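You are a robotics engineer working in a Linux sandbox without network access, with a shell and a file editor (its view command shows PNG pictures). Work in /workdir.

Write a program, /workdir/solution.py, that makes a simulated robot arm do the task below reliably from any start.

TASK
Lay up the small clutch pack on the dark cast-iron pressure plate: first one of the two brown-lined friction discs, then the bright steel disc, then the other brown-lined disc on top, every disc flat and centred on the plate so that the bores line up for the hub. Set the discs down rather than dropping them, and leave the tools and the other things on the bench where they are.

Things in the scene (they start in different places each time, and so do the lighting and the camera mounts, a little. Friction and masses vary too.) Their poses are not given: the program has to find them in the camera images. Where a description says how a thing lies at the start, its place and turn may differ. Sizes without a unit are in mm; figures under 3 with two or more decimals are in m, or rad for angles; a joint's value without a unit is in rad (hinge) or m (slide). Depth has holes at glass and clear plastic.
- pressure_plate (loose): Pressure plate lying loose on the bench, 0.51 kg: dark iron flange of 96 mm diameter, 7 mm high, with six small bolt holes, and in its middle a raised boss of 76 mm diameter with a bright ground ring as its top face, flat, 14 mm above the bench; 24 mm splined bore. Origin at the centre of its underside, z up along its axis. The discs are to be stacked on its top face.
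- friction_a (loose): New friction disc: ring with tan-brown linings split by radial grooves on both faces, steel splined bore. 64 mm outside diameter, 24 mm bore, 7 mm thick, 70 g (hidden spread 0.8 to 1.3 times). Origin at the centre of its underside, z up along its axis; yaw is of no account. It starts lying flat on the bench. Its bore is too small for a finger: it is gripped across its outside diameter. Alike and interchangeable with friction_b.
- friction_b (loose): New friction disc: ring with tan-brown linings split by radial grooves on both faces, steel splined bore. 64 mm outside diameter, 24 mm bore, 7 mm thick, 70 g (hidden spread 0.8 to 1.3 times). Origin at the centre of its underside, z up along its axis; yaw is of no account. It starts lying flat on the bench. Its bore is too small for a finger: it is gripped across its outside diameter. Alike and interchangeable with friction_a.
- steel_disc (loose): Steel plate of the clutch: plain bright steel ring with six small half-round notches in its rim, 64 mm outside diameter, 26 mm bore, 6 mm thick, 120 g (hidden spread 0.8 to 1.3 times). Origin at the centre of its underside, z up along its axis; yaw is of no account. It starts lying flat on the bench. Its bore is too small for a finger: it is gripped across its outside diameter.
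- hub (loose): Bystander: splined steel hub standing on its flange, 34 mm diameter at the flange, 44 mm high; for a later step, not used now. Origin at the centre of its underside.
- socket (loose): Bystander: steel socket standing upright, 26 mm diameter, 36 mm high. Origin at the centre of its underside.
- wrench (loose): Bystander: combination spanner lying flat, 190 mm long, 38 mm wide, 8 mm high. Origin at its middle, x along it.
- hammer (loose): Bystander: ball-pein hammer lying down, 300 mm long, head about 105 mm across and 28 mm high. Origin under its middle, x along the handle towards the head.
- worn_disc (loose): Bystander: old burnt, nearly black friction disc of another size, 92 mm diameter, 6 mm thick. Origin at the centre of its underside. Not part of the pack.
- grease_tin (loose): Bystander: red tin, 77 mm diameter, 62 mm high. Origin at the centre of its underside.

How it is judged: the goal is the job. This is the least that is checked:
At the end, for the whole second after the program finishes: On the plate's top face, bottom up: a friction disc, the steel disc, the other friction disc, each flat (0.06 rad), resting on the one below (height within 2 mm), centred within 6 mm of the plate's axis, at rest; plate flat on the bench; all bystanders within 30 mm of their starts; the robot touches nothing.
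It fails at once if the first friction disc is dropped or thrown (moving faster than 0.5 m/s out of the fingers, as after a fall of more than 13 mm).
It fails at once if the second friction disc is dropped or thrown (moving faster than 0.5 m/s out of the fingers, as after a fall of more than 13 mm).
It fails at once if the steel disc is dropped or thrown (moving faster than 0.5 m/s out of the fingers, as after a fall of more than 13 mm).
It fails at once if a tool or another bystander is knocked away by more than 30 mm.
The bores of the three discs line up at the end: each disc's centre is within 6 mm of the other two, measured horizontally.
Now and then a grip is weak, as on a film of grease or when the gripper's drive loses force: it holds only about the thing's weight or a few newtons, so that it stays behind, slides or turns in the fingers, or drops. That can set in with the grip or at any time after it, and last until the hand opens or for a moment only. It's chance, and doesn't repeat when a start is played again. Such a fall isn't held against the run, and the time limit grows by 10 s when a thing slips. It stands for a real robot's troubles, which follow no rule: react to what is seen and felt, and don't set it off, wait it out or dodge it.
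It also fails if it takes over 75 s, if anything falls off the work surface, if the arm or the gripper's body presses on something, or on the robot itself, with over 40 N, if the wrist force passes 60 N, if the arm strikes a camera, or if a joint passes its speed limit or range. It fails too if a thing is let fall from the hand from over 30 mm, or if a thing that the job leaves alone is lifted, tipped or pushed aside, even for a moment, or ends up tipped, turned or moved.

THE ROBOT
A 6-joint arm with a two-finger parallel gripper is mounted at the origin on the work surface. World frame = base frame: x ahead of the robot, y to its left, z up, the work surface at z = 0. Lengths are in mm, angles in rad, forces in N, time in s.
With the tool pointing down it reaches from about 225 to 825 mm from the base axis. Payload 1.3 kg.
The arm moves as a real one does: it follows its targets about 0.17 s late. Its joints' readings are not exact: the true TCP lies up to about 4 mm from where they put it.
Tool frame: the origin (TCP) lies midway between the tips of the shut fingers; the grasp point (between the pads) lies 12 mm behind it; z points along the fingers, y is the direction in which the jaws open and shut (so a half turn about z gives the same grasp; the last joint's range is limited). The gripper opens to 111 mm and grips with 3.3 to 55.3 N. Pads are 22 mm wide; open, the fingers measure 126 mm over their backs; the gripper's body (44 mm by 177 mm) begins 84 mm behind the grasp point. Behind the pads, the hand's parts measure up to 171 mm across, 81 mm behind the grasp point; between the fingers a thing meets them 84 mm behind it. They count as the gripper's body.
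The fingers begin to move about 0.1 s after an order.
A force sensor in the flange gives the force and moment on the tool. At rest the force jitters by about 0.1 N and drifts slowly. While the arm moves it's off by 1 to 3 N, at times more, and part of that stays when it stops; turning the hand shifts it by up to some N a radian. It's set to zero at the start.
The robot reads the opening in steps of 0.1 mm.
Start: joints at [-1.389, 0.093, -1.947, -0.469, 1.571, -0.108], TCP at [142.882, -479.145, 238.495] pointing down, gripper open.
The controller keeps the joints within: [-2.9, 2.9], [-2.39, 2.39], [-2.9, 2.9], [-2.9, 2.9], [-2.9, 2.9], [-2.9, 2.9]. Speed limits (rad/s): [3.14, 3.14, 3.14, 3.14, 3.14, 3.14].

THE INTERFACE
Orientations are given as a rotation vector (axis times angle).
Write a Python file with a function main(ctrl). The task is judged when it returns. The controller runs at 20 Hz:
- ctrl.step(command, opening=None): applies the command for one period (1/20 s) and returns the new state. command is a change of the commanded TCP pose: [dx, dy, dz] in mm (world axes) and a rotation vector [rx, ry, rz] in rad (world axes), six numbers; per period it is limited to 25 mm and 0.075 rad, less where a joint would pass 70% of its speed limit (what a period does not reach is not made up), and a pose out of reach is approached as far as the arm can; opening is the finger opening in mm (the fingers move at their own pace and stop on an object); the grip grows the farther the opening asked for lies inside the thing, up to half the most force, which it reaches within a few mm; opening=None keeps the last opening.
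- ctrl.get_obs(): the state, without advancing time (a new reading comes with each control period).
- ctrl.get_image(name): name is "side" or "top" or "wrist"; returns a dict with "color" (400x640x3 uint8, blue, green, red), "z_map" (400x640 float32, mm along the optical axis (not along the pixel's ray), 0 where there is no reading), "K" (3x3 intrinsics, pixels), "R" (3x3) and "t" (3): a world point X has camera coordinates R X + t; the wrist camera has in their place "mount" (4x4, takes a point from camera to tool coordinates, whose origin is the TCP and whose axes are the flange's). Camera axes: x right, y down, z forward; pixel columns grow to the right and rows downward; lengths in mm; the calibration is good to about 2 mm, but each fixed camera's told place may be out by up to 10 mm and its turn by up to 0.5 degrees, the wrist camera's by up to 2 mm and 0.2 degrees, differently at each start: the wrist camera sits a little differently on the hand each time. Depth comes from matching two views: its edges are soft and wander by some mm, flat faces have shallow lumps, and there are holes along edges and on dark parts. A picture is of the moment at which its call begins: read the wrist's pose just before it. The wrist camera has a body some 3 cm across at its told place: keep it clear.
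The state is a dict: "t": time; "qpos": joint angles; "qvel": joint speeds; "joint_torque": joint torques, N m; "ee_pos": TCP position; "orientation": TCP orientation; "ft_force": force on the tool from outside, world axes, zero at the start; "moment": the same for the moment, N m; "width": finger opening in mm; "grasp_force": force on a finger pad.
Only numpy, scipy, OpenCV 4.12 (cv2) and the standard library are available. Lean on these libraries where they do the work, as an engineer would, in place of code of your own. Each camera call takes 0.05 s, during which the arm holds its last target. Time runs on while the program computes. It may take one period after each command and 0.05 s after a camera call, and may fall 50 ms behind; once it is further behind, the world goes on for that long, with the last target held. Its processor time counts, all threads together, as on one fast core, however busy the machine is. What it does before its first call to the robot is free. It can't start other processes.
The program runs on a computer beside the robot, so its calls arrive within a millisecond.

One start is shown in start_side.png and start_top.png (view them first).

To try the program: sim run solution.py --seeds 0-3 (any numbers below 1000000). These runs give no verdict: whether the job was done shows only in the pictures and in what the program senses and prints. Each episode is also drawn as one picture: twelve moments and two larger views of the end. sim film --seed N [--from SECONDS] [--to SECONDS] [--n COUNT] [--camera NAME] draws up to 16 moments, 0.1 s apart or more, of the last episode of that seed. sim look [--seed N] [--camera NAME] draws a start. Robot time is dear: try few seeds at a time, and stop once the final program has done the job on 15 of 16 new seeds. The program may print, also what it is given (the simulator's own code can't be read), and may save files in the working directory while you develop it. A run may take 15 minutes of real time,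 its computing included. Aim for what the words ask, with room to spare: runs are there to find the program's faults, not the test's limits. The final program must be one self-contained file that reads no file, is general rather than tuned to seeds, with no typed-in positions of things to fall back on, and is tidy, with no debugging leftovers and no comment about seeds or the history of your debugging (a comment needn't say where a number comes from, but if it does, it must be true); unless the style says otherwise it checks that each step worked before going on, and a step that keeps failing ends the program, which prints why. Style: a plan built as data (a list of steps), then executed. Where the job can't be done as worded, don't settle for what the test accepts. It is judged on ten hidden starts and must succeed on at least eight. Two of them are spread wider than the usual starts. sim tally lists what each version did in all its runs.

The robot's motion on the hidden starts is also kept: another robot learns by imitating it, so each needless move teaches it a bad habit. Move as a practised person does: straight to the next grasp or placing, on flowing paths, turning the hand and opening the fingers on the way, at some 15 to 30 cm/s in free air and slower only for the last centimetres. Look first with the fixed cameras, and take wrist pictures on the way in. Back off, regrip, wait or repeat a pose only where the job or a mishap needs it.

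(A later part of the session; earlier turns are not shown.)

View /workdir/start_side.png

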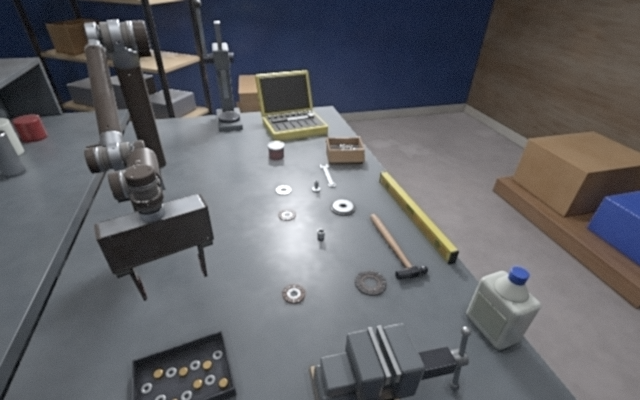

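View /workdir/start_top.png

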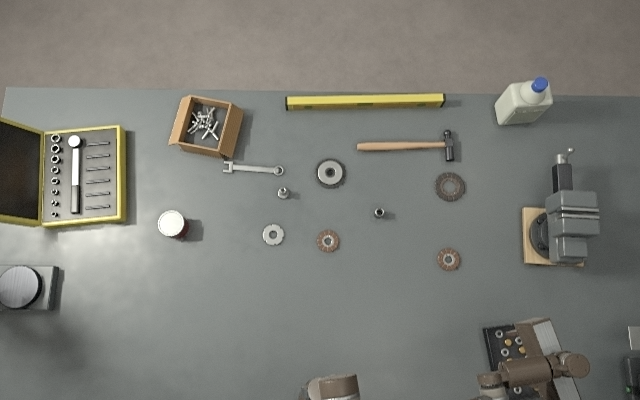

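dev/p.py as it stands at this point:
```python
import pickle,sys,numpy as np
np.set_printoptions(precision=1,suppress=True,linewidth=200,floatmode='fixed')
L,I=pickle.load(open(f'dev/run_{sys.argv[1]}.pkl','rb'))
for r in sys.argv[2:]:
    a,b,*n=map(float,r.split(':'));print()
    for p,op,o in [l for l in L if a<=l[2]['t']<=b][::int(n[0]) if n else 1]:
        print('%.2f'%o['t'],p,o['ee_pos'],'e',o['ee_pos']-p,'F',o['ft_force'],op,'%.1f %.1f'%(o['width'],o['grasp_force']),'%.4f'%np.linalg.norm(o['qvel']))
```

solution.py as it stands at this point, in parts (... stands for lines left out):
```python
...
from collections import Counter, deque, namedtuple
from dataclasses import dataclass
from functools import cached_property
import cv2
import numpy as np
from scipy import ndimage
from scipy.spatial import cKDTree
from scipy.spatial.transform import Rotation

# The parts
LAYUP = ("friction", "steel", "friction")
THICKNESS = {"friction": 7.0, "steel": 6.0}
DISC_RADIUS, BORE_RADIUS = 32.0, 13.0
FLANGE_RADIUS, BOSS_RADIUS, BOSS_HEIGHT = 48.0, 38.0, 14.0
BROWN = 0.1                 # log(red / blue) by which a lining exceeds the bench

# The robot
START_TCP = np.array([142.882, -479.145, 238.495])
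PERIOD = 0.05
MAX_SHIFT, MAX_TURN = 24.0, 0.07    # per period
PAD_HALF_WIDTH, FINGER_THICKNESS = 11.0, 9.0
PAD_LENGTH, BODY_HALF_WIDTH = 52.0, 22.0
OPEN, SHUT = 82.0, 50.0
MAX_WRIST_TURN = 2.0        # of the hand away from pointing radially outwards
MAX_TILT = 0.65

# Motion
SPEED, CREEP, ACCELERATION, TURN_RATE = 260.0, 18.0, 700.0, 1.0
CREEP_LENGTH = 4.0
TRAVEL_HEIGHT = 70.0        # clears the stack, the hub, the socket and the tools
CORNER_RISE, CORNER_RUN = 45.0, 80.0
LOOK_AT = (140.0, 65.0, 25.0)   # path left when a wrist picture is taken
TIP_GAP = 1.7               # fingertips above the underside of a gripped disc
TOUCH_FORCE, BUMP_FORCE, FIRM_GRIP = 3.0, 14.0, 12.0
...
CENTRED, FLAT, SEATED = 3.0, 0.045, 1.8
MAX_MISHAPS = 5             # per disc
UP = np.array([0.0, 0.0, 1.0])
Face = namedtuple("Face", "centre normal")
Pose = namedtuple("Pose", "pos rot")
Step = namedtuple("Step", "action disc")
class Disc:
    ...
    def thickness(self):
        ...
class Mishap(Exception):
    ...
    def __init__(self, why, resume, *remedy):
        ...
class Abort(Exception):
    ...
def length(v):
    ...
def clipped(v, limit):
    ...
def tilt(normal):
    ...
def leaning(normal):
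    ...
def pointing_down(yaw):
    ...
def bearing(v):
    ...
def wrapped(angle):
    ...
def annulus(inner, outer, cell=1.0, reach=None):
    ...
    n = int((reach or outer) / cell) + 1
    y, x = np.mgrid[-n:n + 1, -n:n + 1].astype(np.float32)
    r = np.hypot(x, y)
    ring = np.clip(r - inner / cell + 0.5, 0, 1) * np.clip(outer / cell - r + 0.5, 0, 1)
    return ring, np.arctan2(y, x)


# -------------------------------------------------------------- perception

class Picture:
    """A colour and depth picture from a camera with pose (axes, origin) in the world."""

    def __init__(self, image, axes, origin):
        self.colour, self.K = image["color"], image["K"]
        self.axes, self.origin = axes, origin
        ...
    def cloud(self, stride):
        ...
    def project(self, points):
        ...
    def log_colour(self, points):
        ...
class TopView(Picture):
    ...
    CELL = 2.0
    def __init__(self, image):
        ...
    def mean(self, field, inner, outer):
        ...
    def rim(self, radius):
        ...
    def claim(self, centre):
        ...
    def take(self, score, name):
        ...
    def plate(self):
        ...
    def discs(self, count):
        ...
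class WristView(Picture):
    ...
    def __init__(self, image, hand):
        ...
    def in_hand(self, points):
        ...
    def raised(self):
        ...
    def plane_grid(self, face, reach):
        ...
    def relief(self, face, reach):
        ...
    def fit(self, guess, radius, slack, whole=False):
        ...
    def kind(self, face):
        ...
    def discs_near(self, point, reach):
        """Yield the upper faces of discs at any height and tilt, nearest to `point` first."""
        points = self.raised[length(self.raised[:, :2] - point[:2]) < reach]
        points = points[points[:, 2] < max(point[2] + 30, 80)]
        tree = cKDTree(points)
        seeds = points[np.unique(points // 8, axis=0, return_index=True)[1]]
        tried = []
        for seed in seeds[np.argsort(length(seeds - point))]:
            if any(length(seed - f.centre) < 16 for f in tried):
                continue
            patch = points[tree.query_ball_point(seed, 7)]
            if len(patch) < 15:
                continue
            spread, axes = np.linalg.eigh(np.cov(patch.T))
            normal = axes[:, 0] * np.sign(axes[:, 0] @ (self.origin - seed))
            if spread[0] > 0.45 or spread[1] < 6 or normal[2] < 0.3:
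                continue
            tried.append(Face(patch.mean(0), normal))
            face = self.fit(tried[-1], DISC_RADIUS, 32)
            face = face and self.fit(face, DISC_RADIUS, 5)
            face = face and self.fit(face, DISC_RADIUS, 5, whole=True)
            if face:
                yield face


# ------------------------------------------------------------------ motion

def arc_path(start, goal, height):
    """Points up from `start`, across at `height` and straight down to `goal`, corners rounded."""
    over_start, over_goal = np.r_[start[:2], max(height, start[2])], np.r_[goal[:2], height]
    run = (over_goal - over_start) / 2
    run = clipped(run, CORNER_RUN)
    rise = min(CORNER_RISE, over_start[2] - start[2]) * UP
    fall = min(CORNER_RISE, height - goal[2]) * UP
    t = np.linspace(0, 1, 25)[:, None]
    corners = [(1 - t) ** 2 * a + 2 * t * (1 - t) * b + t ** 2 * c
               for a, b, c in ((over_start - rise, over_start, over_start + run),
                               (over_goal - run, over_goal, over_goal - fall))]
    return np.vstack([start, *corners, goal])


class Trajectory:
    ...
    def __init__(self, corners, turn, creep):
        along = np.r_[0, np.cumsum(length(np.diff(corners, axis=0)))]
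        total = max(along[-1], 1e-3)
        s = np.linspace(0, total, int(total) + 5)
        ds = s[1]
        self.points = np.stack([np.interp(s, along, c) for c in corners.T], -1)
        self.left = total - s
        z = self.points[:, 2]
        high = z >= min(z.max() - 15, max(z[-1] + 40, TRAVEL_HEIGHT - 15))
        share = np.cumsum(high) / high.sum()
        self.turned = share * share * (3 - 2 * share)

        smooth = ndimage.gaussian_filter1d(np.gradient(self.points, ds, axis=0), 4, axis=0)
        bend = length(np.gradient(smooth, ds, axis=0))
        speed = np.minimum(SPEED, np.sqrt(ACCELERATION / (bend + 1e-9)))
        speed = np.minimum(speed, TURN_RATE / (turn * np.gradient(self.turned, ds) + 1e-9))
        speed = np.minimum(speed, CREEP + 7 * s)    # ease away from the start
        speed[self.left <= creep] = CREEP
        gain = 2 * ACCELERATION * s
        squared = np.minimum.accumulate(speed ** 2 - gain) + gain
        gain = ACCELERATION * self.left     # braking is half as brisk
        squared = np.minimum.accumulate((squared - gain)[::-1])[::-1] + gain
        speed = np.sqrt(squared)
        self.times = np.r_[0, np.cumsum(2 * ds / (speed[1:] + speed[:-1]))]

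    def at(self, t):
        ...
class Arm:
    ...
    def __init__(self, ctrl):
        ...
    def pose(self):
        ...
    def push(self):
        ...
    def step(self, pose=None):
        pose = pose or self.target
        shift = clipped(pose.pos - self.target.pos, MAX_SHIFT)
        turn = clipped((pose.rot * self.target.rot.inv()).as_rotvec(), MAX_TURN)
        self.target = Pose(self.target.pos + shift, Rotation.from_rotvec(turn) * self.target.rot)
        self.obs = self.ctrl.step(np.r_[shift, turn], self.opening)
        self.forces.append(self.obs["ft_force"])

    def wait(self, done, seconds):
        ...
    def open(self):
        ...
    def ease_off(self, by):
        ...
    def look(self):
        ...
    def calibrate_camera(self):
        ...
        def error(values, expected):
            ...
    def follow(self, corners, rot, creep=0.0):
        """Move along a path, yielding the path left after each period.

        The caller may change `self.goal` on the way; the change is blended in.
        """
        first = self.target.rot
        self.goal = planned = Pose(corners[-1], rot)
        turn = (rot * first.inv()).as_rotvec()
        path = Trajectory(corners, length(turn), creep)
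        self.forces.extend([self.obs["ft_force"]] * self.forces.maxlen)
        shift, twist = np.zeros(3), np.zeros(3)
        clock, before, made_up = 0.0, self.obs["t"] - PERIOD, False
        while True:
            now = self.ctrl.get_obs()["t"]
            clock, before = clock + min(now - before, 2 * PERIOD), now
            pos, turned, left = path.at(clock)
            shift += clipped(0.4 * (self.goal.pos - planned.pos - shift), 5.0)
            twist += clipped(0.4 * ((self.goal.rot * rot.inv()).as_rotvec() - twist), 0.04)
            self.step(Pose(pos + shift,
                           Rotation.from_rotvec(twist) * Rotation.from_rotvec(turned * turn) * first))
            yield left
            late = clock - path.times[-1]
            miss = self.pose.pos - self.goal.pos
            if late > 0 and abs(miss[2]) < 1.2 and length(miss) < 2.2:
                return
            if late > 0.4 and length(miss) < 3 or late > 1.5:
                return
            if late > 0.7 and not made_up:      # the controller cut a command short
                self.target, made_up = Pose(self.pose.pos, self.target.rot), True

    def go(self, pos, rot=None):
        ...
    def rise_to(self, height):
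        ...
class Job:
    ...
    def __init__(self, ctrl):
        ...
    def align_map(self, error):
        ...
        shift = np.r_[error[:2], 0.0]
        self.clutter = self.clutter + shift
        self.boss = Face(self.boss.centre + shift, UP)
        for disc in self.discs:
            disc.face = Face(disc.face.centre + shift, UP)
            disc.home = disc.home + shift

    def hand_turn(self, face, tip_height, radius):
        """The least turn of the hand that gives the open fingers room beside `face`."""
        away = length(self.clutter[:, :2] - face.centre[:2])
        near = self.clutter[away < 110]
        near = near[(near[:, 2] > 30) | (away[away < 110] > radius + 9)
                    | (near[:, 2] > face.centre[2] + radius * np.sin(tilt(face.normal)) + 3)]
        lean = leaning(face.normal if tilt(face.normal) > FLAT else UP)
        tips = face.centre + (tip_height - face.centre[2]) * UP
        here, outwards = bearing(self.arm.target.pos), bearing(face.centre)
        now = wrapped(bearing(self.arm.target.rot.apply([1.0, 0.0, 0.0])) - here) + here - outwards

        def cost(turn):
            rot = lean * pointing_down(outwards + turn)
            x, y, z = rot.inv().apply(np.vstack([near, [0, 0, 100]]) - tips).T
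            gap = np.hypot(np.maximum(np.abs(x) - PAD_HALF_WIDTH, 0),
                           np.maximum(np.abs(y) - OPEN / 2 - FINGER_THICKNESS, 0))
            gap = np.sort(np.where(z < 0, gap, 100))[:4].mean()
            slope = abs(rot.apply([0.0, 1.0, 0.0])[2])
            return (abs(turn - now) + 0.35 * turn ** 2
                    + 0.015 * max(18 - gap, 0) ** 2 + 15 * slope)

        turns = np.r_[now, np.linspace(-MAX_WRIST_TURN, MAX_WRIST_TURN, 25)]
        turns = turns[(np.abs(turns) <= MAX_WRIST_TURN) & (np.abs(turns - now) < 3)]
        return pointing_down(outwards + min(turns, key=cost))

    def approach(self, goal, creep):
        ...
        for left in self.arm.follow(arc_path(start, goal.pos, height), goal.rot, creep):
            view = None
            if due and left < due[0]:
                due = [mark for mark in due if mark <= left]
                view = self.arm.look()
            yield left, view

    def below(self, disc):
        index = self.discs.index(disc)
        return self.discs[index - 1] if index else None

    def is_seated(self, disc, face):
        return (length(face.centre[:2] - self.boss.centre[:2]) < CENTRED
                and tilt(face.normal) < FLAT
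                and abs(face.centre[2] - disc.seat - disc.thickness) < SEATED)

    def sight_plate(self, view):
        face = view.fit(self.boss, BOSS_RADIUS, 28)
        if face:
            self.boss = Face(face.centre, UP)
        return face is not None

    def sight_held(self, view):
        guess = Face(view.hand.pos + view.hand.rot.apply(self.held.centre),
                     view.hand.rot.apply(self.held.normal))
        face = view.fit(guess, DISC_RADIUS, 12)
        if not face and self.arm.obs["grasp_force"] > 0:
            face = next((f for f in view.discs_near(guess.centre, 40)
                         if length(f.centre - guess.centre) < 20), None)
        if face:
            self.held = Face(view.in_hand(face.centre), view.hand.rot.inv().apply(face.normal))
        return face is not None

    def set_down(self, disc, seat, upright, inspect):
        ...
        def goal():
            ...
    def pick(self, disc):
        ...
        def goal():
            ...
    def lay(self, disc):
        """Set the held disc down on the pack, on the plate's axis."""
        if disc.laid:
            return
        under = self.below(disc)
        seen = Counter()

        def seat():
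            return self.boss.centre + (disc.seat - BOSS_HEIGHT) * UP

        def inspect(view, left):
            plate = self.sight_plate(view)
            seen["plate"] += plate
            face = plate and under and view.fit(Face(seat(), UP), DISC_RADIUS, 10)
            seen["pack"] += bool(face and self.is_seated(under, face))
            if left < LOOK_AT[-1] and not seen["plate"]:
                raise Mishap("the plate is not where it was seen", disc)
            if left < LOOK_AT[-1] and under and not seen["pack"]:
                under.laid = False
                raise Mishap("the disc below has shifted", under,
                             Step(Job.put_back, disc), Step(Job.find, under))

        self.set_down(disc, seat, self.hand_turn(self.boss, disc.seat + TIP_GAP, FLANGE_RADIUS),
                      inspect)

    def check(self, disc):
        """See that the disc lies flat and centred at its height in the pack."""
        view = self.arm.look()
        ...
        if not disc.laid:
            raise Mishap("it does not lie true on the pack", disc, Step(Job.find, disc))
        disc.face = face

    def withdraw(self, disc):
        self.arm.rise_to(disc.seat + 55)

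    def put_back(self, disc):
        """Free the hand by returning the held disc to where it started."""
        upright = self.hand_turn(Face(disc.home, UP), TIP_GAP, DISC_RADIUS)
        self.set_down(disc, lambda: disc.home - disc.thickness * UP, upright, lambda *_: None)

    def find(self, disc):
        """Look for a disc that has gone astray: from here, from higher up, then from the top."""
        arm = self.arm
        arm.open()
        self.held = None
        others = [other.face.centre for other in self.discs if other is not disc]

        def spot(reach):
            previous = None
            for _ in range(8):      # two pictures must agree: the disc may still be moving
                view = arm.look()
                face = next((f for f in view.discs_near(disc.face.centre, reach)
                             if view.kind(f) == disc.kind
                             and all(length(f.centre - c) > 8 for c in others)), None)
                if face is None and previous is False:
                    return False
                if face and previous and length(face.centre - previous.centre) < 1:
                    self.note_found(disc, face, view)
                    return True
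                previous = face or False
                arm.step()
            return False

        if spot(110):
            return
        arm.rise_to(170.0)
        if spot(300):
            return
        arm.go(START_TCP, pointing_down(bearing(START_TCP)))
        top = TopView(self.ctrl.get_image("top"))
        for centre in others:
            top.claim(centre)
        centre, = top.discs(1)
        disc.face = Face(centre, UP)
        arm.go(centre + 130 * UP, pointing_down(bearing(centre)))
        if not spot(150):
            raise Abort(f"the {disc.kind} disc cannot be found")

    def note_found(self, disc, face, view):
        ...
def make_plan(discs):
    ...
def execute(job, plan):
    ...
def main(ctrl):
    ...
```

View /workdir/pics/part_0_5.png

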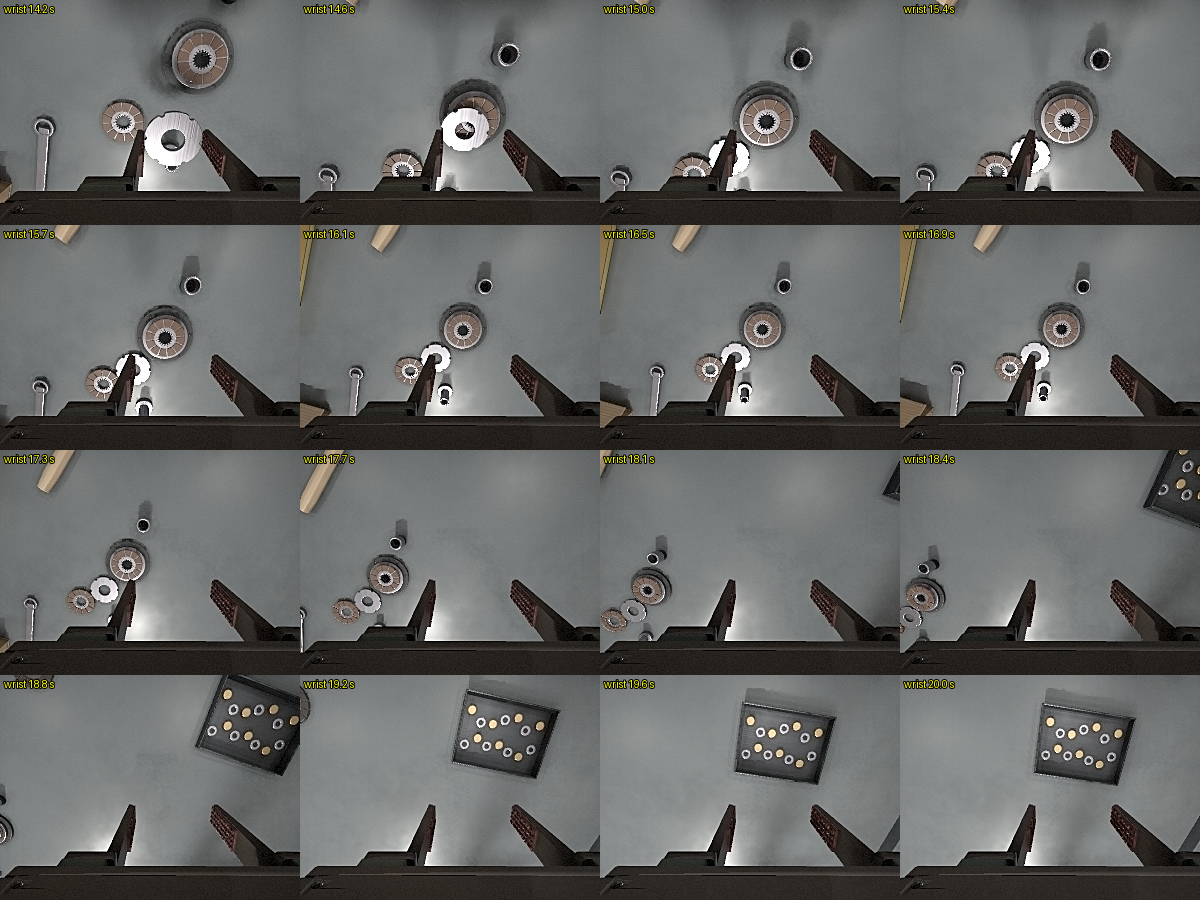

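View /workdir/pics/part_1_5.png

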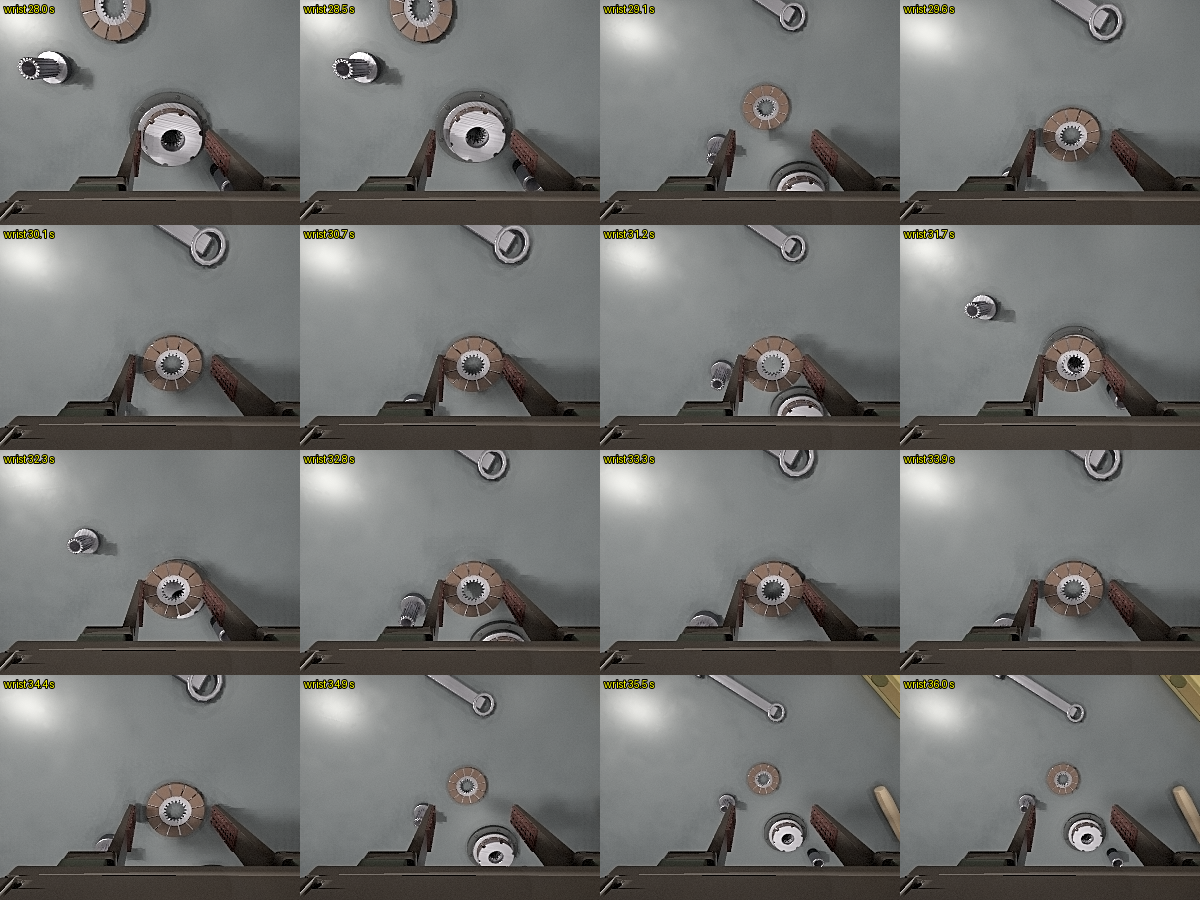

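```bash
cd /workdir; cat > dev/fk.py <<'E'
import pickle,numpy as np
from scipy.spatial.transform import Rotation as R
from scipy.optimize import least_squares
np.set_printoptions(precision=3,suppress=True,linewidth=200)
Ls={k:pickle.load(open(f'dev/run_{k}.pkl','rb'))[0] for k in range(7)}
O=[o for L in Ls.values() for p,op,o in L]
Q=np.array([o['qpos'] for o in O]);P=np.array([o['ee_pos'] for o in O]);Z=R.from_rotvec([o['orientation'] for o in O]).apply([0,0,1.])
def feats(Q):
    a=Q[:,1];b=Q[:,1]-Q[:,2];c=b+Q[:,3];return np.c_[np.sin(a),np.cos(a),np.sin(b),np.cos(b),np.ones(len(Q))]
loc=R.from_euler('z',-Q[:,0]).apply(P);zl=R.from_euler('z',-Q[:,0]).apply(Z);c=Q[:,1]-Q[:,2]+Q[:,3]
for j in range(3):
    A=np.c_[feats(Q),zl[:,j],np.sin(c) if j==0 else np.cos(c)];x=np.linalg.lstsq(A,loc[:,j],rcond=None)[0];print(x,np.std(A@x-loc[:,j]))
print(Q.min(0),Q.max(0))
# joint motion per mm, from the logs
for k,L in Ls.items():
    q=np.array([o['qpos'] for p,op,o in L]);p=np.array([o['ee_pos'] for p,op,o in L]);c=np.array([p for p,op,o in L]);r=R.from_rotvec([o['orientation'] for p,op,o in L])
    dq=np.abs(np.diff(q,axis=0));dp=np.linalg.norm(np.diff(p,axis=0),axis=1);dr=(r[1:]*r[:-1].inv()).magnitude();m=dp>4
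    print(k,'mm per rad',1/((dq[m]-dr[m,None]*[0,0,0,1,1,1])/dp[m,None]).max(0),'max step',np.linalg.norm(np.diff(c,axis=0),axis=1).max().round(1),'end err',p[-1]-c[-1])
E
python dev/fk.py; python dev/p.py 6 8.8:11.1
```

```text
[410.59   0.   337.32  -0.     0.   223.85 158.19] 1.265716794212848e-13
[ -0.    -0.     0.    -0.    53.7  223.85  -0.  ] 8.405758512283488e-14
[  0.   410.59  -0.   337.32 206.05 223.85 158.19] 1.1915125055868873e-13
[-1.389 -0.001 -2.384 -1.321  1.447 -0.783] [ 0.585  0.863 -1.519 -0.458  1.589  1.63 ]
0 mm per rad [   388.986    271.149    324.759    230.681 157896.505    485.309] max step 24.0 end err [-0.431 -0.058 -0.46 ]
1 mm per rad [     480.897      368.812      294.558      248.516 -3118911.229      590.832] max step 24.0 end err [-0.315 -0.59  -0.42 ]
2 mm per rad [   369.931    293.354    306.505    240.047 132573.369    466.011] max step 24.0 end err [-0.891  0.203 -1.161]
3 mm per rad [   432.891    317.057    426.773    317.032 159769.779    499.948] max step 24.0 end err [-0.594 -0.032 -0.964]
4 mm per rad [   272.887    331.632    498.31     321.596 927281.454    490.51 ] max step 24.0 end err [-0.627 -0.462 -1.078]
5 mm per rad [     360.695      322.399      500.2        286.034 -9964176.646      500.556] max step 24.0 end err [-0.232  0.332 -1.113]
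6 mm per rad [  326.942   275.058   110.754   155.645 96160.154   503.783] max step 24.0 end err [-1.177  3.199 -2.484]

8.83 [518.3 -37.4  12.3] [518.5 -37.5  12.6] e [ 0.2 -0.1  0.2] F [ 4.2 -0.6 -0.5] 50.0 72.2 0.0 0.0082
8.88 [518.3 -37.4  12.3] [518.5 -37.5  12.5] e [ 0.2 -0.0  0.2] F [ 4.4 -0.5 -0.4] 50.0 64.8 0.0 0.0108
8.93 [518.3 -37.4  12.3] [518.5 -37.5  12.5] e [ 0.2 -0.0  0.2] F [ 4.4 -0.6 -0.5] 50.0 62.9 27.7 0.0065
8.98 [518.3 -37.4  13.4] [518.5 -37.5  12.5] e [ 0.2 -0.0 -0.9] F [ 4.2 -0.7 -0.6] 50.0 62.9 27.7 0.0130
9.03 [518.3 -37.4  15.0] [518.5 -37.5  12.5] e [ 0.2 -0.0 -2.5] F [ 4.8 -0.6 -0.3] 50.0 62.9 27.7 0.0041
9.13 [518.3 -37.3  20.4] [518.5 -37.5  12.5] e [ 0.1 -0.2 -7.9] F [ 4.7 -0.5 -0.3] 50.0 62.9 27.6 0.0249
9.18 [518.4 -37.2  24.8] [518.1 -37.5  12.5] e [ -0.3  -0.3 -12.4] F [ 4.9 -0.2  0.6] 50.0 62.9 27.7 0.0902
9.23 [518.4 -37.2  31.0] [516.3 -37.3  12.9] e [ -2.1  -0.1 -18.1] F [ 5.8 -0.8 -0.8] 50.0 62.9 27.7 0.2487
9.28 [517.9 -37.3  38.8] [513.9 -36.9  14.5] e [ -4.0   0.4 -24.3] F [ 4.7 -0.6 -3.5] 50.0 62.9 27.6 0.2711
9.33 [516.7 -37.7  47.7] [512.8 -36.8  18.7] e [ -3.8   0.9 -29.0] F [ 4.7 -0.2 -2.2] 50.0 62.9 27.6 0.3865
9.38 [514.5 -38.4  55.6] [512.7 -36.8  25.1] e [ -1.8   1.5 -30.5] F [ 4.2 -0.2 -2.2] 50.0 62.9 27.6 0.4415
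9.43 [511.3 -39.3  62.1] [513.0 -36.8  32.9] e [  1.6   2.5 -29.2] F [ 4.2  0.3 -2.4] 50.0 62.9 27.6 0.4791
9.48 [507.2 -40.6  67.0] [512.6 -36.8  41.0] e [  5.3   3.8 -26.0] F [ 4.8 -0.2 -1.5] 50.0 62.9 27.6 0.4556
9.53 [502.3 -42.2  70.2] [513.1 -36.8  49.3] e [ 10.8   5.4 -20.8] F [ 5.8 -0.2 -1.2] 50.0 62.9 27.7 0.4819
9.58 [496.7 -44.0  71.7] [512.1 -37.2  57.4] e [ 15.4   6.8 -14.3] F [ 5.4 -0.1  0.1] 50.0 62.9 27.6 0.8552
9.63 [491.1 -45.8  71.8] [509.0 -38.2  62.6] e [17.9  7.5 -9.2] F [ 6.1  0.5 -0.8] 50.0 62.9 27.6 1.2506
9.68 [485.4 -47.6  70.5] [504.3 -39.6  65.8] e [18.9  8.0 -4.7] F [ 4.7 -0.4 -0.5] 50.0 62.9 27.6 1.5805
9.78 [476.1 -50.6  62.9] [493.8 -43.3  68.0] e [17.6  7.3  5.1] F [ 3.6 -0.8 -0.6] 50.0 62.9 27.6 1.4051
9.83 [472.8 -51.7  56.4] [490.2 -45.2  67.8] e [17.4  6.5 11.4] F [ 5.2 -0.4 -1.2] 50.0 62.9 27.6 1.6262
9.88 [470.6 -52.4  49.2] [486.5 -46.8  66.1] e [15.9  5.6 16.9] F [ 3.5 -0.8  0.8] 50.0 62.9 27.6 1.5286
9.93 [469.4 -52.7  42.7] [481.4 -48.3  62.2] e [12.0  4.5 19.5] F [ 4.1 -0.9 -1.9] 50.0 62.9 27.6 1.2591
9.98 [468.8 -52.9  36.9] [478.5 -50.7  59.1] e [ 9.7  2.2 22.2] F [ 3.8 -1.5 -0.0] 50.0 62.9 27.6 1.0342
10.08 [468.5 -53.4  27.9] [474.1 -55.2  49.3] e [ 5.6 -1.8 21.4] F [ 3.3 -0.5 -2.2] 50.0 62.9 27.7 0.5848
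10.13 [468.5 -53.7  24.6] [472.8 -57.0  45.3] e [ 4.3 -3.4 20.6] F [ 3.1 -1.0 -0.5] 50.0 62.9 27.7 0.6495
10.18 [468.5 -53.8  22.3] [473.7 -54.8  40.8] e [ 5.2 -1.0 18.5] F [ 4.5 -0.1 -0.5] 50.0 62.9 27.7 0.5433
10.23 [468.5 -53.9  20.9] [472.6 -54.8  35.9] e [ 4.1 -0.9 15.0] F [ 4.0  0.7 -1.6] 50.0 62.9 27.7 0.4019
10.28 [468.5 -53.9  20.0] [472.1 -55.1  32.1] e [ 3.6 -1.2 12.1] F [ 4.0 -0.6 -1.3] 50.0 62.9 27.7 0.3384
10.33 [468.5 -54.0  19.1] [472.3 -55.2  29.3] e [ 3.8 -1.2 10.2] F [ 3.6 -0.7 -1.2] 50.0 62.9 27.7 0.2568
10.38 [468.5 -54.0  18.2] [472.0 -55.0  26.8] e [ 3.5 -1.0  8.6] F [ 4.3 -0.3 -1.2] 50.0 62.9 27.6 0.1925
10.43 [468.5 -54.0  17.3] [471.7 -54.7  24.7] e [ 3.2 -0.7  7.4] F [ 3.6 -0.2 -1.1] 50.0 62.9 27.7 0.1579
10.48 [468.5 -54.0  16.8] [471.6 -54.3  23.0] e [ 3.1 -0.3  6.1] F [ 4.1 -0.4 -1.1] 50.0 62.9 27.6 0.1332
10.53 [468.5 -54.0  16.8] [471.4 -54.0  21.5] e [ 2.9 -0.0  4.7] F [ 3.9 -0.5 -1.2] 50.0 62.9 27.6 0.0995
10.58 [468.5 -54.0  16.8] [471.2 -53.8  20.3] e [2.7 0.2 3.5] F [ 4.4 -0.4 -1.5] 50.0 62.9 27.6 0.0709
10.63 [468.5 -54.0  16.8] [471.0 -53.7  19.6] e [2.5 0.3 2.7] F [ 3.9 -0.5 -1.5] 50.0 62.9 27.6 0.0484
10.68 [468.5 -54.0  16.8] [471.0 -53.7  19.1] e [2.5 0.3 2.3] F [ 4.0 -0.4 -0.9] 50.0 62.9 27.7 0.0282
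10.73 [468.5 -54.0  16.8] [470.9 -53.7  18.9] e [2.4 0.3 2.0] F [ 4.4 -0.6 -1.1] 50.0 62.9 27.7 0.0176
10.78 [468.5 -54.0  16.8] [470.9 -53.7  18.7] e [2.4 0.3 1.8] F [ 4.1 -0.5 -1.3] 50.0 62.9 27.6 0.0116
10.83 [468.5 -54.0  16.8] [470.8 -53.7  18.5] e [2.3 0.3 1.7] F [ 4.4 -0.5 -1.1] 50.0 62.9 27.7 0.0092
10.88 [468.5 -54.0  16.8] [470.8 -53.6  18.4] e [2.3 0.3 1.6] F [ 3.8 -0.4 -1.0] 50.0 62.9 27.6 0.0063
10.93 [468.5 -54.0  16.8] [470.7 -53.7  18.4] e [2.2 0.3 1.5] F [ 4.3 -0.1 -1.1] 82.0 62.9 27.6 0.0049
10.98 [468.5 -54.0  16.8] [470.7 -53.6  18.3] e [2.2 0.4 1.5] F [ 4.3 -0.3 -1.2] 82.0 62.9 27.7 0.0054
11.03 [468.5 -54.0  16.8] [470.8 -53.7  18.4] e [2.3 0.3 1.6] F [ 4.1 -0.2 -0.2] 82.0 66.3 0.0 0.0095
11.08 [468.5 -54.0  16.8] [471.1 -53.7  18.6] e [2.6 0.3 1.8] F [ 4.2 -0.2 -0.1] 82.0 72.7 0.0 0.0061
```

```bash
cd /workdir; cat > dev/dbg.py <<'E'
import sys;sys.path.insert(0,'.')
from solution import *
import pickle
np.set_printoptions(precision=2,suppress=True,linewidth=200)
L,I=pickle.load(open('dev/probe.pkl','rb'))
f0=WristView.fit
def fit(s,g,r,sl,whole=False):
    f=f0(s,g,r,sl,whole);print(sl,g.centre,g.normal,'->',f and (f.centre,f.normal));return f
WristView.fit=fit
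for k in (11,13):
    o,im=I[k];v=WristView(im,Pose(o['ee_pos'],Rotation.from_rotvec(o['orientation'])))
    print(k,len(list(v.discs_near(o['ee_pos']*[1,1,0]+7*UP,45))))
    p=v.raised;p=p[length(p[:,:2]-o['ee_pos'][:2])<40];t=cKDTree(p)
    for s in p[::200]: print(s,np.linalg.eigvalsh(np.cov(p[t.query_ball_point(s,7)].T)))
E
python dev/dbg.py
```

```text
32 [ 591.97 -230.13    5.73] [-0.14  0.21  0.97] -> (array([ 583.95, -215.5 ,    1.61]), array([-0.14,  0.21,  0.97]))
5 [ 583.95 -215.5     1.61] [-0.14  0.21  0.97] -> (array([ 583.83, -215.37,    1.61]), array([-0.14,  0.21,  0.97]))
5 [ 583.83 -215.37    1.61] [-0.14  0.21  0.97] -> None
32 [ 600.04 -213.27    5.73] [-0.24  0.    0.97] -> (array([ 584.11, -214.99,    2.31]), array([-0.24,  0.  ,  0.97]))
5 [ 584.11 -214.99    2.31] [-0.24  0.    0.97] -> (array([ 583.87, -215.01,    2.26]), array([-0.24,  0.  ,  0.97]))
5 [ 583.87 -215.01    2.26] [-0.24  0.    0.97] -> None
32 [ 575.9  -231.09    5.75] [0.11 0.22 0.97] -> (array([ 583.74, -214.55,    1.52]), array([0.11, 0.22, 0.97]))
5 [ 583.74 -214.55    1.52] [0.11 0.22 0.97] -> None
32 [ 591.35 -199.75    5.54] [-0.11 -0.23  0.97] -> (array([ 583.37, -214.56,    1.4 ]), array([-0.11, -0.23,  0.97]))
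5 [ 583.37 -214.56    1.4 ] [-0.11 -0.23  0.97] -> None
32 [ 567.48 -213.27    5.29] [ 0.31 -0.    0.95] -> None
32 [ 560.65 -228.89    6.35] [-0.12  0.03  0.99] -> None
32 [ 575.53 -190.99    6.73] [-0.01 -0.    1.  ] -> (array([ 583.42, -214.93,    6.55]), array([-0.,  0.,  1.]))
5 [ 583.42 -214.93    6.55] [-0.  0.  1.] -> (array([ 583.65, -214.92,    6.55]), array([-0.,  0.,  1.]))
5 [ 583.65 -214.92    6.55] [-0.  0.  1.] -> (array([ 583.68, -214.91,    6.55]), array([-0.,  0.,  1.]))
11 1
[ 613.85 -225.78    3.72] [ 0.5   3.19 10.66]
[ 595.84 -236.93    6.76] [ 0.15 11.92 13.33]
[ 587.82 -236.56    6.75] [ 0.19 11.79 12.7 ]
[ 585.48 -226.22    4.62] [ 0.16  5.63 13.57]
[ 590.36 -203.84    4.65] [ 0.15  6.57 14.23]
[ 583.95 -197.92    4.96] [ 0.15 11.31 12.95]
[ 556.63 -228.65    6.44] [ 0.36  7.74 13.55]
[ 571.61 -191.23    6.95] [ 0.17 10.3  11.97]
32 [ 592.7  -222.69    5.39] [-0.24  0.12  0.96] -> (array([ 581.42, -216.54,    1.95]), array([-0.24,  0.12,  0.96]))
5 [ 581.42 -216.54    1.95] [-0.24  0.12  0.96] -> (array([ 581.22, -216.51,    2.02]), array([-0.24,  0.12,  0.96]))
5 [ 581.22 -216.51    2.02] [-0.24  0.12  0.96] -> None
32 [ 599.05 -206.7     7.1 ] [-0.11 -0.08  0.99] -> (array([ 581.34, -216.51,    4.97]), array([-0.11, -0.08,  0.99]))
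5 [ 581.34 -216.51    4.97] [-0.11 -0.08  0.99] -> (array([ 581.03, -216.72,    5.16]), array([-0.11, -0.08,  0.99]))
5 [ 581.03 -216.72    5.16] [-0.11 -0.08  0.99] -> None
32 [ 566.29 -215.17    5.56] [ 0.25 -0.02  0.97] -> (array([ 582.75, -214.41,    1.79]), array([ 0.25, -0.02,  0.97]))
5 [ 582.75 -214.41    1.79] [ 0.25 -0.02  0.97] -> (array([ 583.  , -214.68,    1.74]), array([ 0.25, -0.02,  0.97]))
5 [ 583.   -214.68    1.74] [ 0.25 -0.02  0.97] -> None
32 [ 583.56 -199.58    6.31] [-0.03 -0.29  0.96] -> None
32 [ 575.36 -231.49    6.  ] [0.08 0.28 0.96] -> None
32 [ 567.52 -193.26    7.45] [0.01 0.1  0.99] -> None
32 [ 553.19 -223.38    6.98] [-0.21 -0.08  0.97] -> None
13 0
[ 609.69 -230.97    3.31] [0.77 3.02 9.16]
[ 605.4  -222.27    6.91] [ 0.39 12.24 12.96]
[ 605.7  -211.44    7.41] [ 0.24 12.06 12.68]
[ 604.   -203.32    7.83] [ 0.16  5.03 13.43]
[ 573.59 -233.73    7.28] [ 0.19  7.68 13.27]
[ 588.1  -192.44    7.72] [ 0.16  5.64 15.16]
[ 551.47 -232.78    4.28] [0.15 4.75 6.08]
[ 571.96 -194.61    7.71] [ 0.33 11.65 12.85]
[ 556.67 -204.98    7.97] [ 0.17  9.65 12.35]
```

```bash
cd /workdir; python - <<'E'
exec(open('dev/ed.py').read())
between("        points = points[points[:, 2] < max(point[2]","# ------------------------------------------------------------------ motion",'''        points = thinned(points[points[:, 2] < max(point[2] + 30, 80)], 2.5)
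        tree = cKDTree(points)
        seeds = thinned(points, 9)
        tried = []
        for seed in seeds[np.argsort(length(seeds - point))]:
            if any(length(seed - f.centre) < 25 and abs((seed - f.centre) @ f.normal) < 2.5
                   for f in tried):
                continue
            around = points[tree.query_ball_point(seed, 35)]
            plane = grow_plane(around, seed)
            if plane is None or plane.normal[2] < 0.5:
                continue
            tried.append(plane)
            face = self.fit(plane, DISC_RADIUS, 32)
            face = face and self.fit(face, DISC_RADIUS, 5, whole=True)
            if face:
                yield face


''')
rep('''# -------------------------------------------------------------- perception
''','''def thinned(points, cell):
    """One point for each occupied cell of the ground plan."""
    return points[np.unique(points[:, :2] // cell @ [1, 1j], return_index=True)[1]]


def grow_plane(points, seed):
    """The plane grown from the patch round `seed`, or None if few points share it."""
    inliers = points[length(points - seed) < 8]
    for _ in range(4):
        if len(inliers) < 15:
            return None
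        centre = inliers.mean(0)
        normal = np.linalg.eigh(np.cov(inliers.T))[1][:, 0]
        inliers = points[np.abs((points - centre) @ normal) < 1.0]
    return Face(centre, normal * np.sign(normal[2])) if len(inliers) > 90 else None


# -------------------------------------------------------------- perception
''')
# joint speed budget
rep("MAX_SHIFT, MAX_TURN = 24.0, 0.07    # per period","MAX_TURN, MAX_JOINT_STEP = 0.07, 0.105   # per period, short of the controller's limits")
rep("MAX_TILT = 0.65","MAX_TILT = 0.5")
rep("SPEED, CREEP, ACCELERATION, TURN_RATE = 260.0, 18.0, 700.0, 1.0","SPEED, CREEP, ACCELERATION, JOINT_RATE = 260.0, 18.0, 700.0, 1.55")
rep('''def arc_path(''','''def joint_travel(distance, turn):
    """About the most that a joint moves for this much travel and rotation of the hand."""
    return np.maximum(distance / 225 + 2.2 * length(turn[..., :2]),
                      distance / 350 + np.abs(turn[..., 2]))


def arc_path(''')
rep('''        speed = np.minimum(speed, TURN_RATE / (turn * np.gradient(self.turned, ds) + 1e-9))
''','''        turning = np.outer(np.gradient(self.turned, ds), turn)
        speed = np.minimum(speed, JOINT_RATE / joint_travel(1.0, 1.2 * turning))
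''')
rep("Trajectory(corners, length(turn), creep)","Trajectory(corners, turn, creep)")
between("        shift = clipped(pose.pos - self.target.pos","        self.target = Pose(self.target.pos + shift",'''        shift = pose.pos - self.target.pos
        turn = (pose.rot * self.target.rot.inv()).as_rotvec()
        excess = max(1.0, joint_travel(length(shift), turn) / MAX_JOINT_STEP,
                     length(turn) / MAX_TURN)
        shift, turn = shift / excess, turn / excess
''')
# plate sighting
rep("FLANGE_RADIUS, BOSS_RADIUS, BOSS_HEIGHT = 48.0, 38.0, 14.0","FLANGE_RADIUS, FLANGE_HEIGHT = 48.0, 7.0\nBOSS_RADIUS, BOSS_HEIGHT = 38.0, 14.0")
between("    def sight_plate","    def sight_held",'''    def sight_plate(self, view):
        """Find the plate's axis from its boss or, where discs hide that, from its flange."""
        for radius, drop in ((BOSS_RADIUS, 0.0), (FLANGE_RADIUS, BOSS_HEIGHT - FLANGE_HEIGHT)):
            face = view.fit(Face(self.boss.centre - drop * UP, UP), radius, 28)
            if face:
                self.boss = Face(face.centre + drop * UP, UP)
                return True
        return False

''')
between("        seen = Counter()\n","        self.set_down(disc, seat, self.hand",'''        sightings = []

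        def seat():
            return self.boss.centre + (disc.seat - BOSS_HEIGHT) * UP

        def inspect(view, left):
            if self.sight_plate(view):
                # The held disc often hides the pack; then this finds nothing.
                sightings.append(under and view.fit(Face(seat(), UP), DISC_RADIUS, 25))
            if left >= LOOK_AT[-1]:
                return
            if not sightings:
                raise Mishap("the plate is not where it was seen", disc,
                             Step(Job.find_plate, disc))
            offsets = [length(face.centre[:2] - seat()[:2]) for face in sightings if face]
            if offsets and min(offsets) > CENTRED + 1:
                under.laid = False
                raise Mishap("the disc below has shifted", under,
                             Step(Job.put_back, disc), Step(Job.find, under))

''')
rep('''    def put_back(self''','''    def find_plate(self, disc):
        """Look for the plate again from higher up."""
        view = self.lookout(self.boss.centre)
        face = view.fit(self.boss, BOSS_RADIUS, 70)
        if face:
            self.boss = Face(face.centre, UP)

    def put_back(self''')
rep('''    def below(self''','''    def lookout(self, point, height=LOOKOUT_HEIGHT):
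        """Go up to where the wrist camera sees `point` past the fingers, and take a picture."""
        upright = self.upright_at(point, 0.0)
        goal = np.r_[point[:2], height] - upright.apply([65.0, 0.0, 0.0])
        for _ in self.arm.follow(arc_path(self.arm.target.pos, goal, height), upright):
            pass
        return self.arm.look()

    def below(self''')
save()
E
grep -n "def hand_turn" -A28 solution.py; grep -n "    def find(self" -A62 solution.py
```

```text
553:    def hand_turn(self, face, tip_height, radius):
554-        """The least turn of the hand that gives the open fingers room beside `face`."""
555-        away = length(self.clutter[:, :2] - face.centre[:2])
556-        near = self.clutter[away < 110]
557-        near = near[(near[:, 2] > 30) | (away[away < 110] > radius + 9)
558-                    | (near[:, 2] > face.centre[2] + radius * np.sin(tilt(face.normal)) + 3)]
559-        lean = leaning(face.normal if tilt(face.normal) > FLAT else UP)
560-        tips = face.centre + (tip_height - face.centre[2]) * UP
561-        here, outwards = bearing(self.arm.target.pos), bearing(face.centre)
562-        now = wrapped(bearing(self.arm.target.rot.apply([1.0, 0.0, 0.0])) - here) + here - outwards
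563-
564-        def cost(turn):
565-            rot = lean * pointing_down(outwards + turn)
566-            x, y, z = rot.inv().apply(np.vstack([near, [0, 0, 100]]) - tips).T
567-            gap = np.hypot(np.maximum(np.abs(x) - PAD_HALF_WIDTH, 0),
568-                           np.maximum(np.abs(y) - OPEN / 2 - FINGER_THICKNESS, 0))
569-            gap = np.sort(np.where(z < 0, gap, 100))[:4].mean()
570-            slope = abs(rot.apply([0.0, 1.0, 0.0])[2])
571-            return (abs(turn - now) + 0.35 * turn ** 2
572-                    + 0.015 * max(18 - gap, 0) ** 2 + 15 * slope)
573-
574-        turns = np.r_[now, np.linspace(-MAX_WRIST_TURN, MAX_WRIST_TURN, 25)]
575-        turns = turns[(np.abs(turns) <= MAX_WRIST_TURN) & (np.abs(turns - now) < 3)]
576-        return pointing_down(outwards + min(turns, key=cost))
577-
578-    def approach(self, goal, creep):
579-        """Arc over the things in between and come down on `goal`.
580-
581-        Yields the path left, and a wrist picture when one is due.
766:    def find(self, disc):
767-        """Look for a disc that has gone astray: from here, from higher up, then from the top."""
768-        arm = self.arm
769-        arm.open()
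770-        self.held = None
771-        others = [other.face.centre for other in self.discs if other is not disc]
772-
773-        def spot(reach):
774-            previous = None
775-            for _ in range(8):      # two pictures must agree: the disc may still be moving
776-                view = arm.look()
777-                face = next((f for f in view.discs_near(disc.face.centre, reach)
778-                             if view.kind(f) == disc.kind
779-                             and all(length(f.centre - c) > 8 for c in others)), None)
780-                if face is None and previous is False:
781-                    return False
782-                if face and previous and length(face.centre - previous.centre) < 1:
783-                    self.note_found(disc, face, view)
784-                    return True
785-                previous = face or False
786-                arm.step()
787-            return False
788-
789-        if spot(110):
790-            return
791-        arm.rise_to(170.0)
792-        if spot(300):
793-            return
794-        arm.go(START_TCP, pointing_down(bearing(START_TCP)))
795-        top = TopView(self.ctrl.get_image("top"))
796-        for centre in others:
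797-            top.claim(centre)
798-        centre, = top.discs(1)
799-        disc.face = Face(centre, UP)
800-        arm.go(centre + 130 * UP, pointing_down(bearing(centre)))
801-        if not spot(150):
802-            raise Abort(f"the {disc.kind} disc cannot be found")
803-
804-    def note_found(self, disc, face, view):
805-        """Record a disc's new place, and what lies round it."""
806-        self.map_aligned = True
807-        disc.face = face
808-        if length(face.centre[:2] - self.boss.centre[:2]) < 10 and self.sight_plate(view):
809-            under = self.below(disc)
810-            disc.laid = self.is_seated(disc, face) and (not under or under.laid)
811-        near = view.raised[length(view.raised[:, :2] - face.centre[:2]) < 110]
812-        near = near[np.unique(near // 2, axis=0, return_index=True)[1]]
813-        distances, _ = cKDTree(near).query(near, k=6)
814-        stale = length(self.clutter[:, :2] - face.centre[:2]) < 70
815-        self.clutter = np.vstack([self.clutter[~stale | (self.clutter[:, 2] > 30)],
816-                                  near[distances[:, -1] < 4]])
817-
818-
819-def make_plan(discs):
820-    steps = [Step(action, disc) for disc in discs for action in (Job.pick, Job.lay, Job.check)]
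821-    return steps + [Step(Job.withdraw, discs[-1]), Step(Job.check, discs[-1])]
822-
823-
824-def execute(job, plan):
825-    todo, mishaps = deque(plan), Counter()
826-    while todo:
827-        action, disc = todo.popleft()
828-        try:
```

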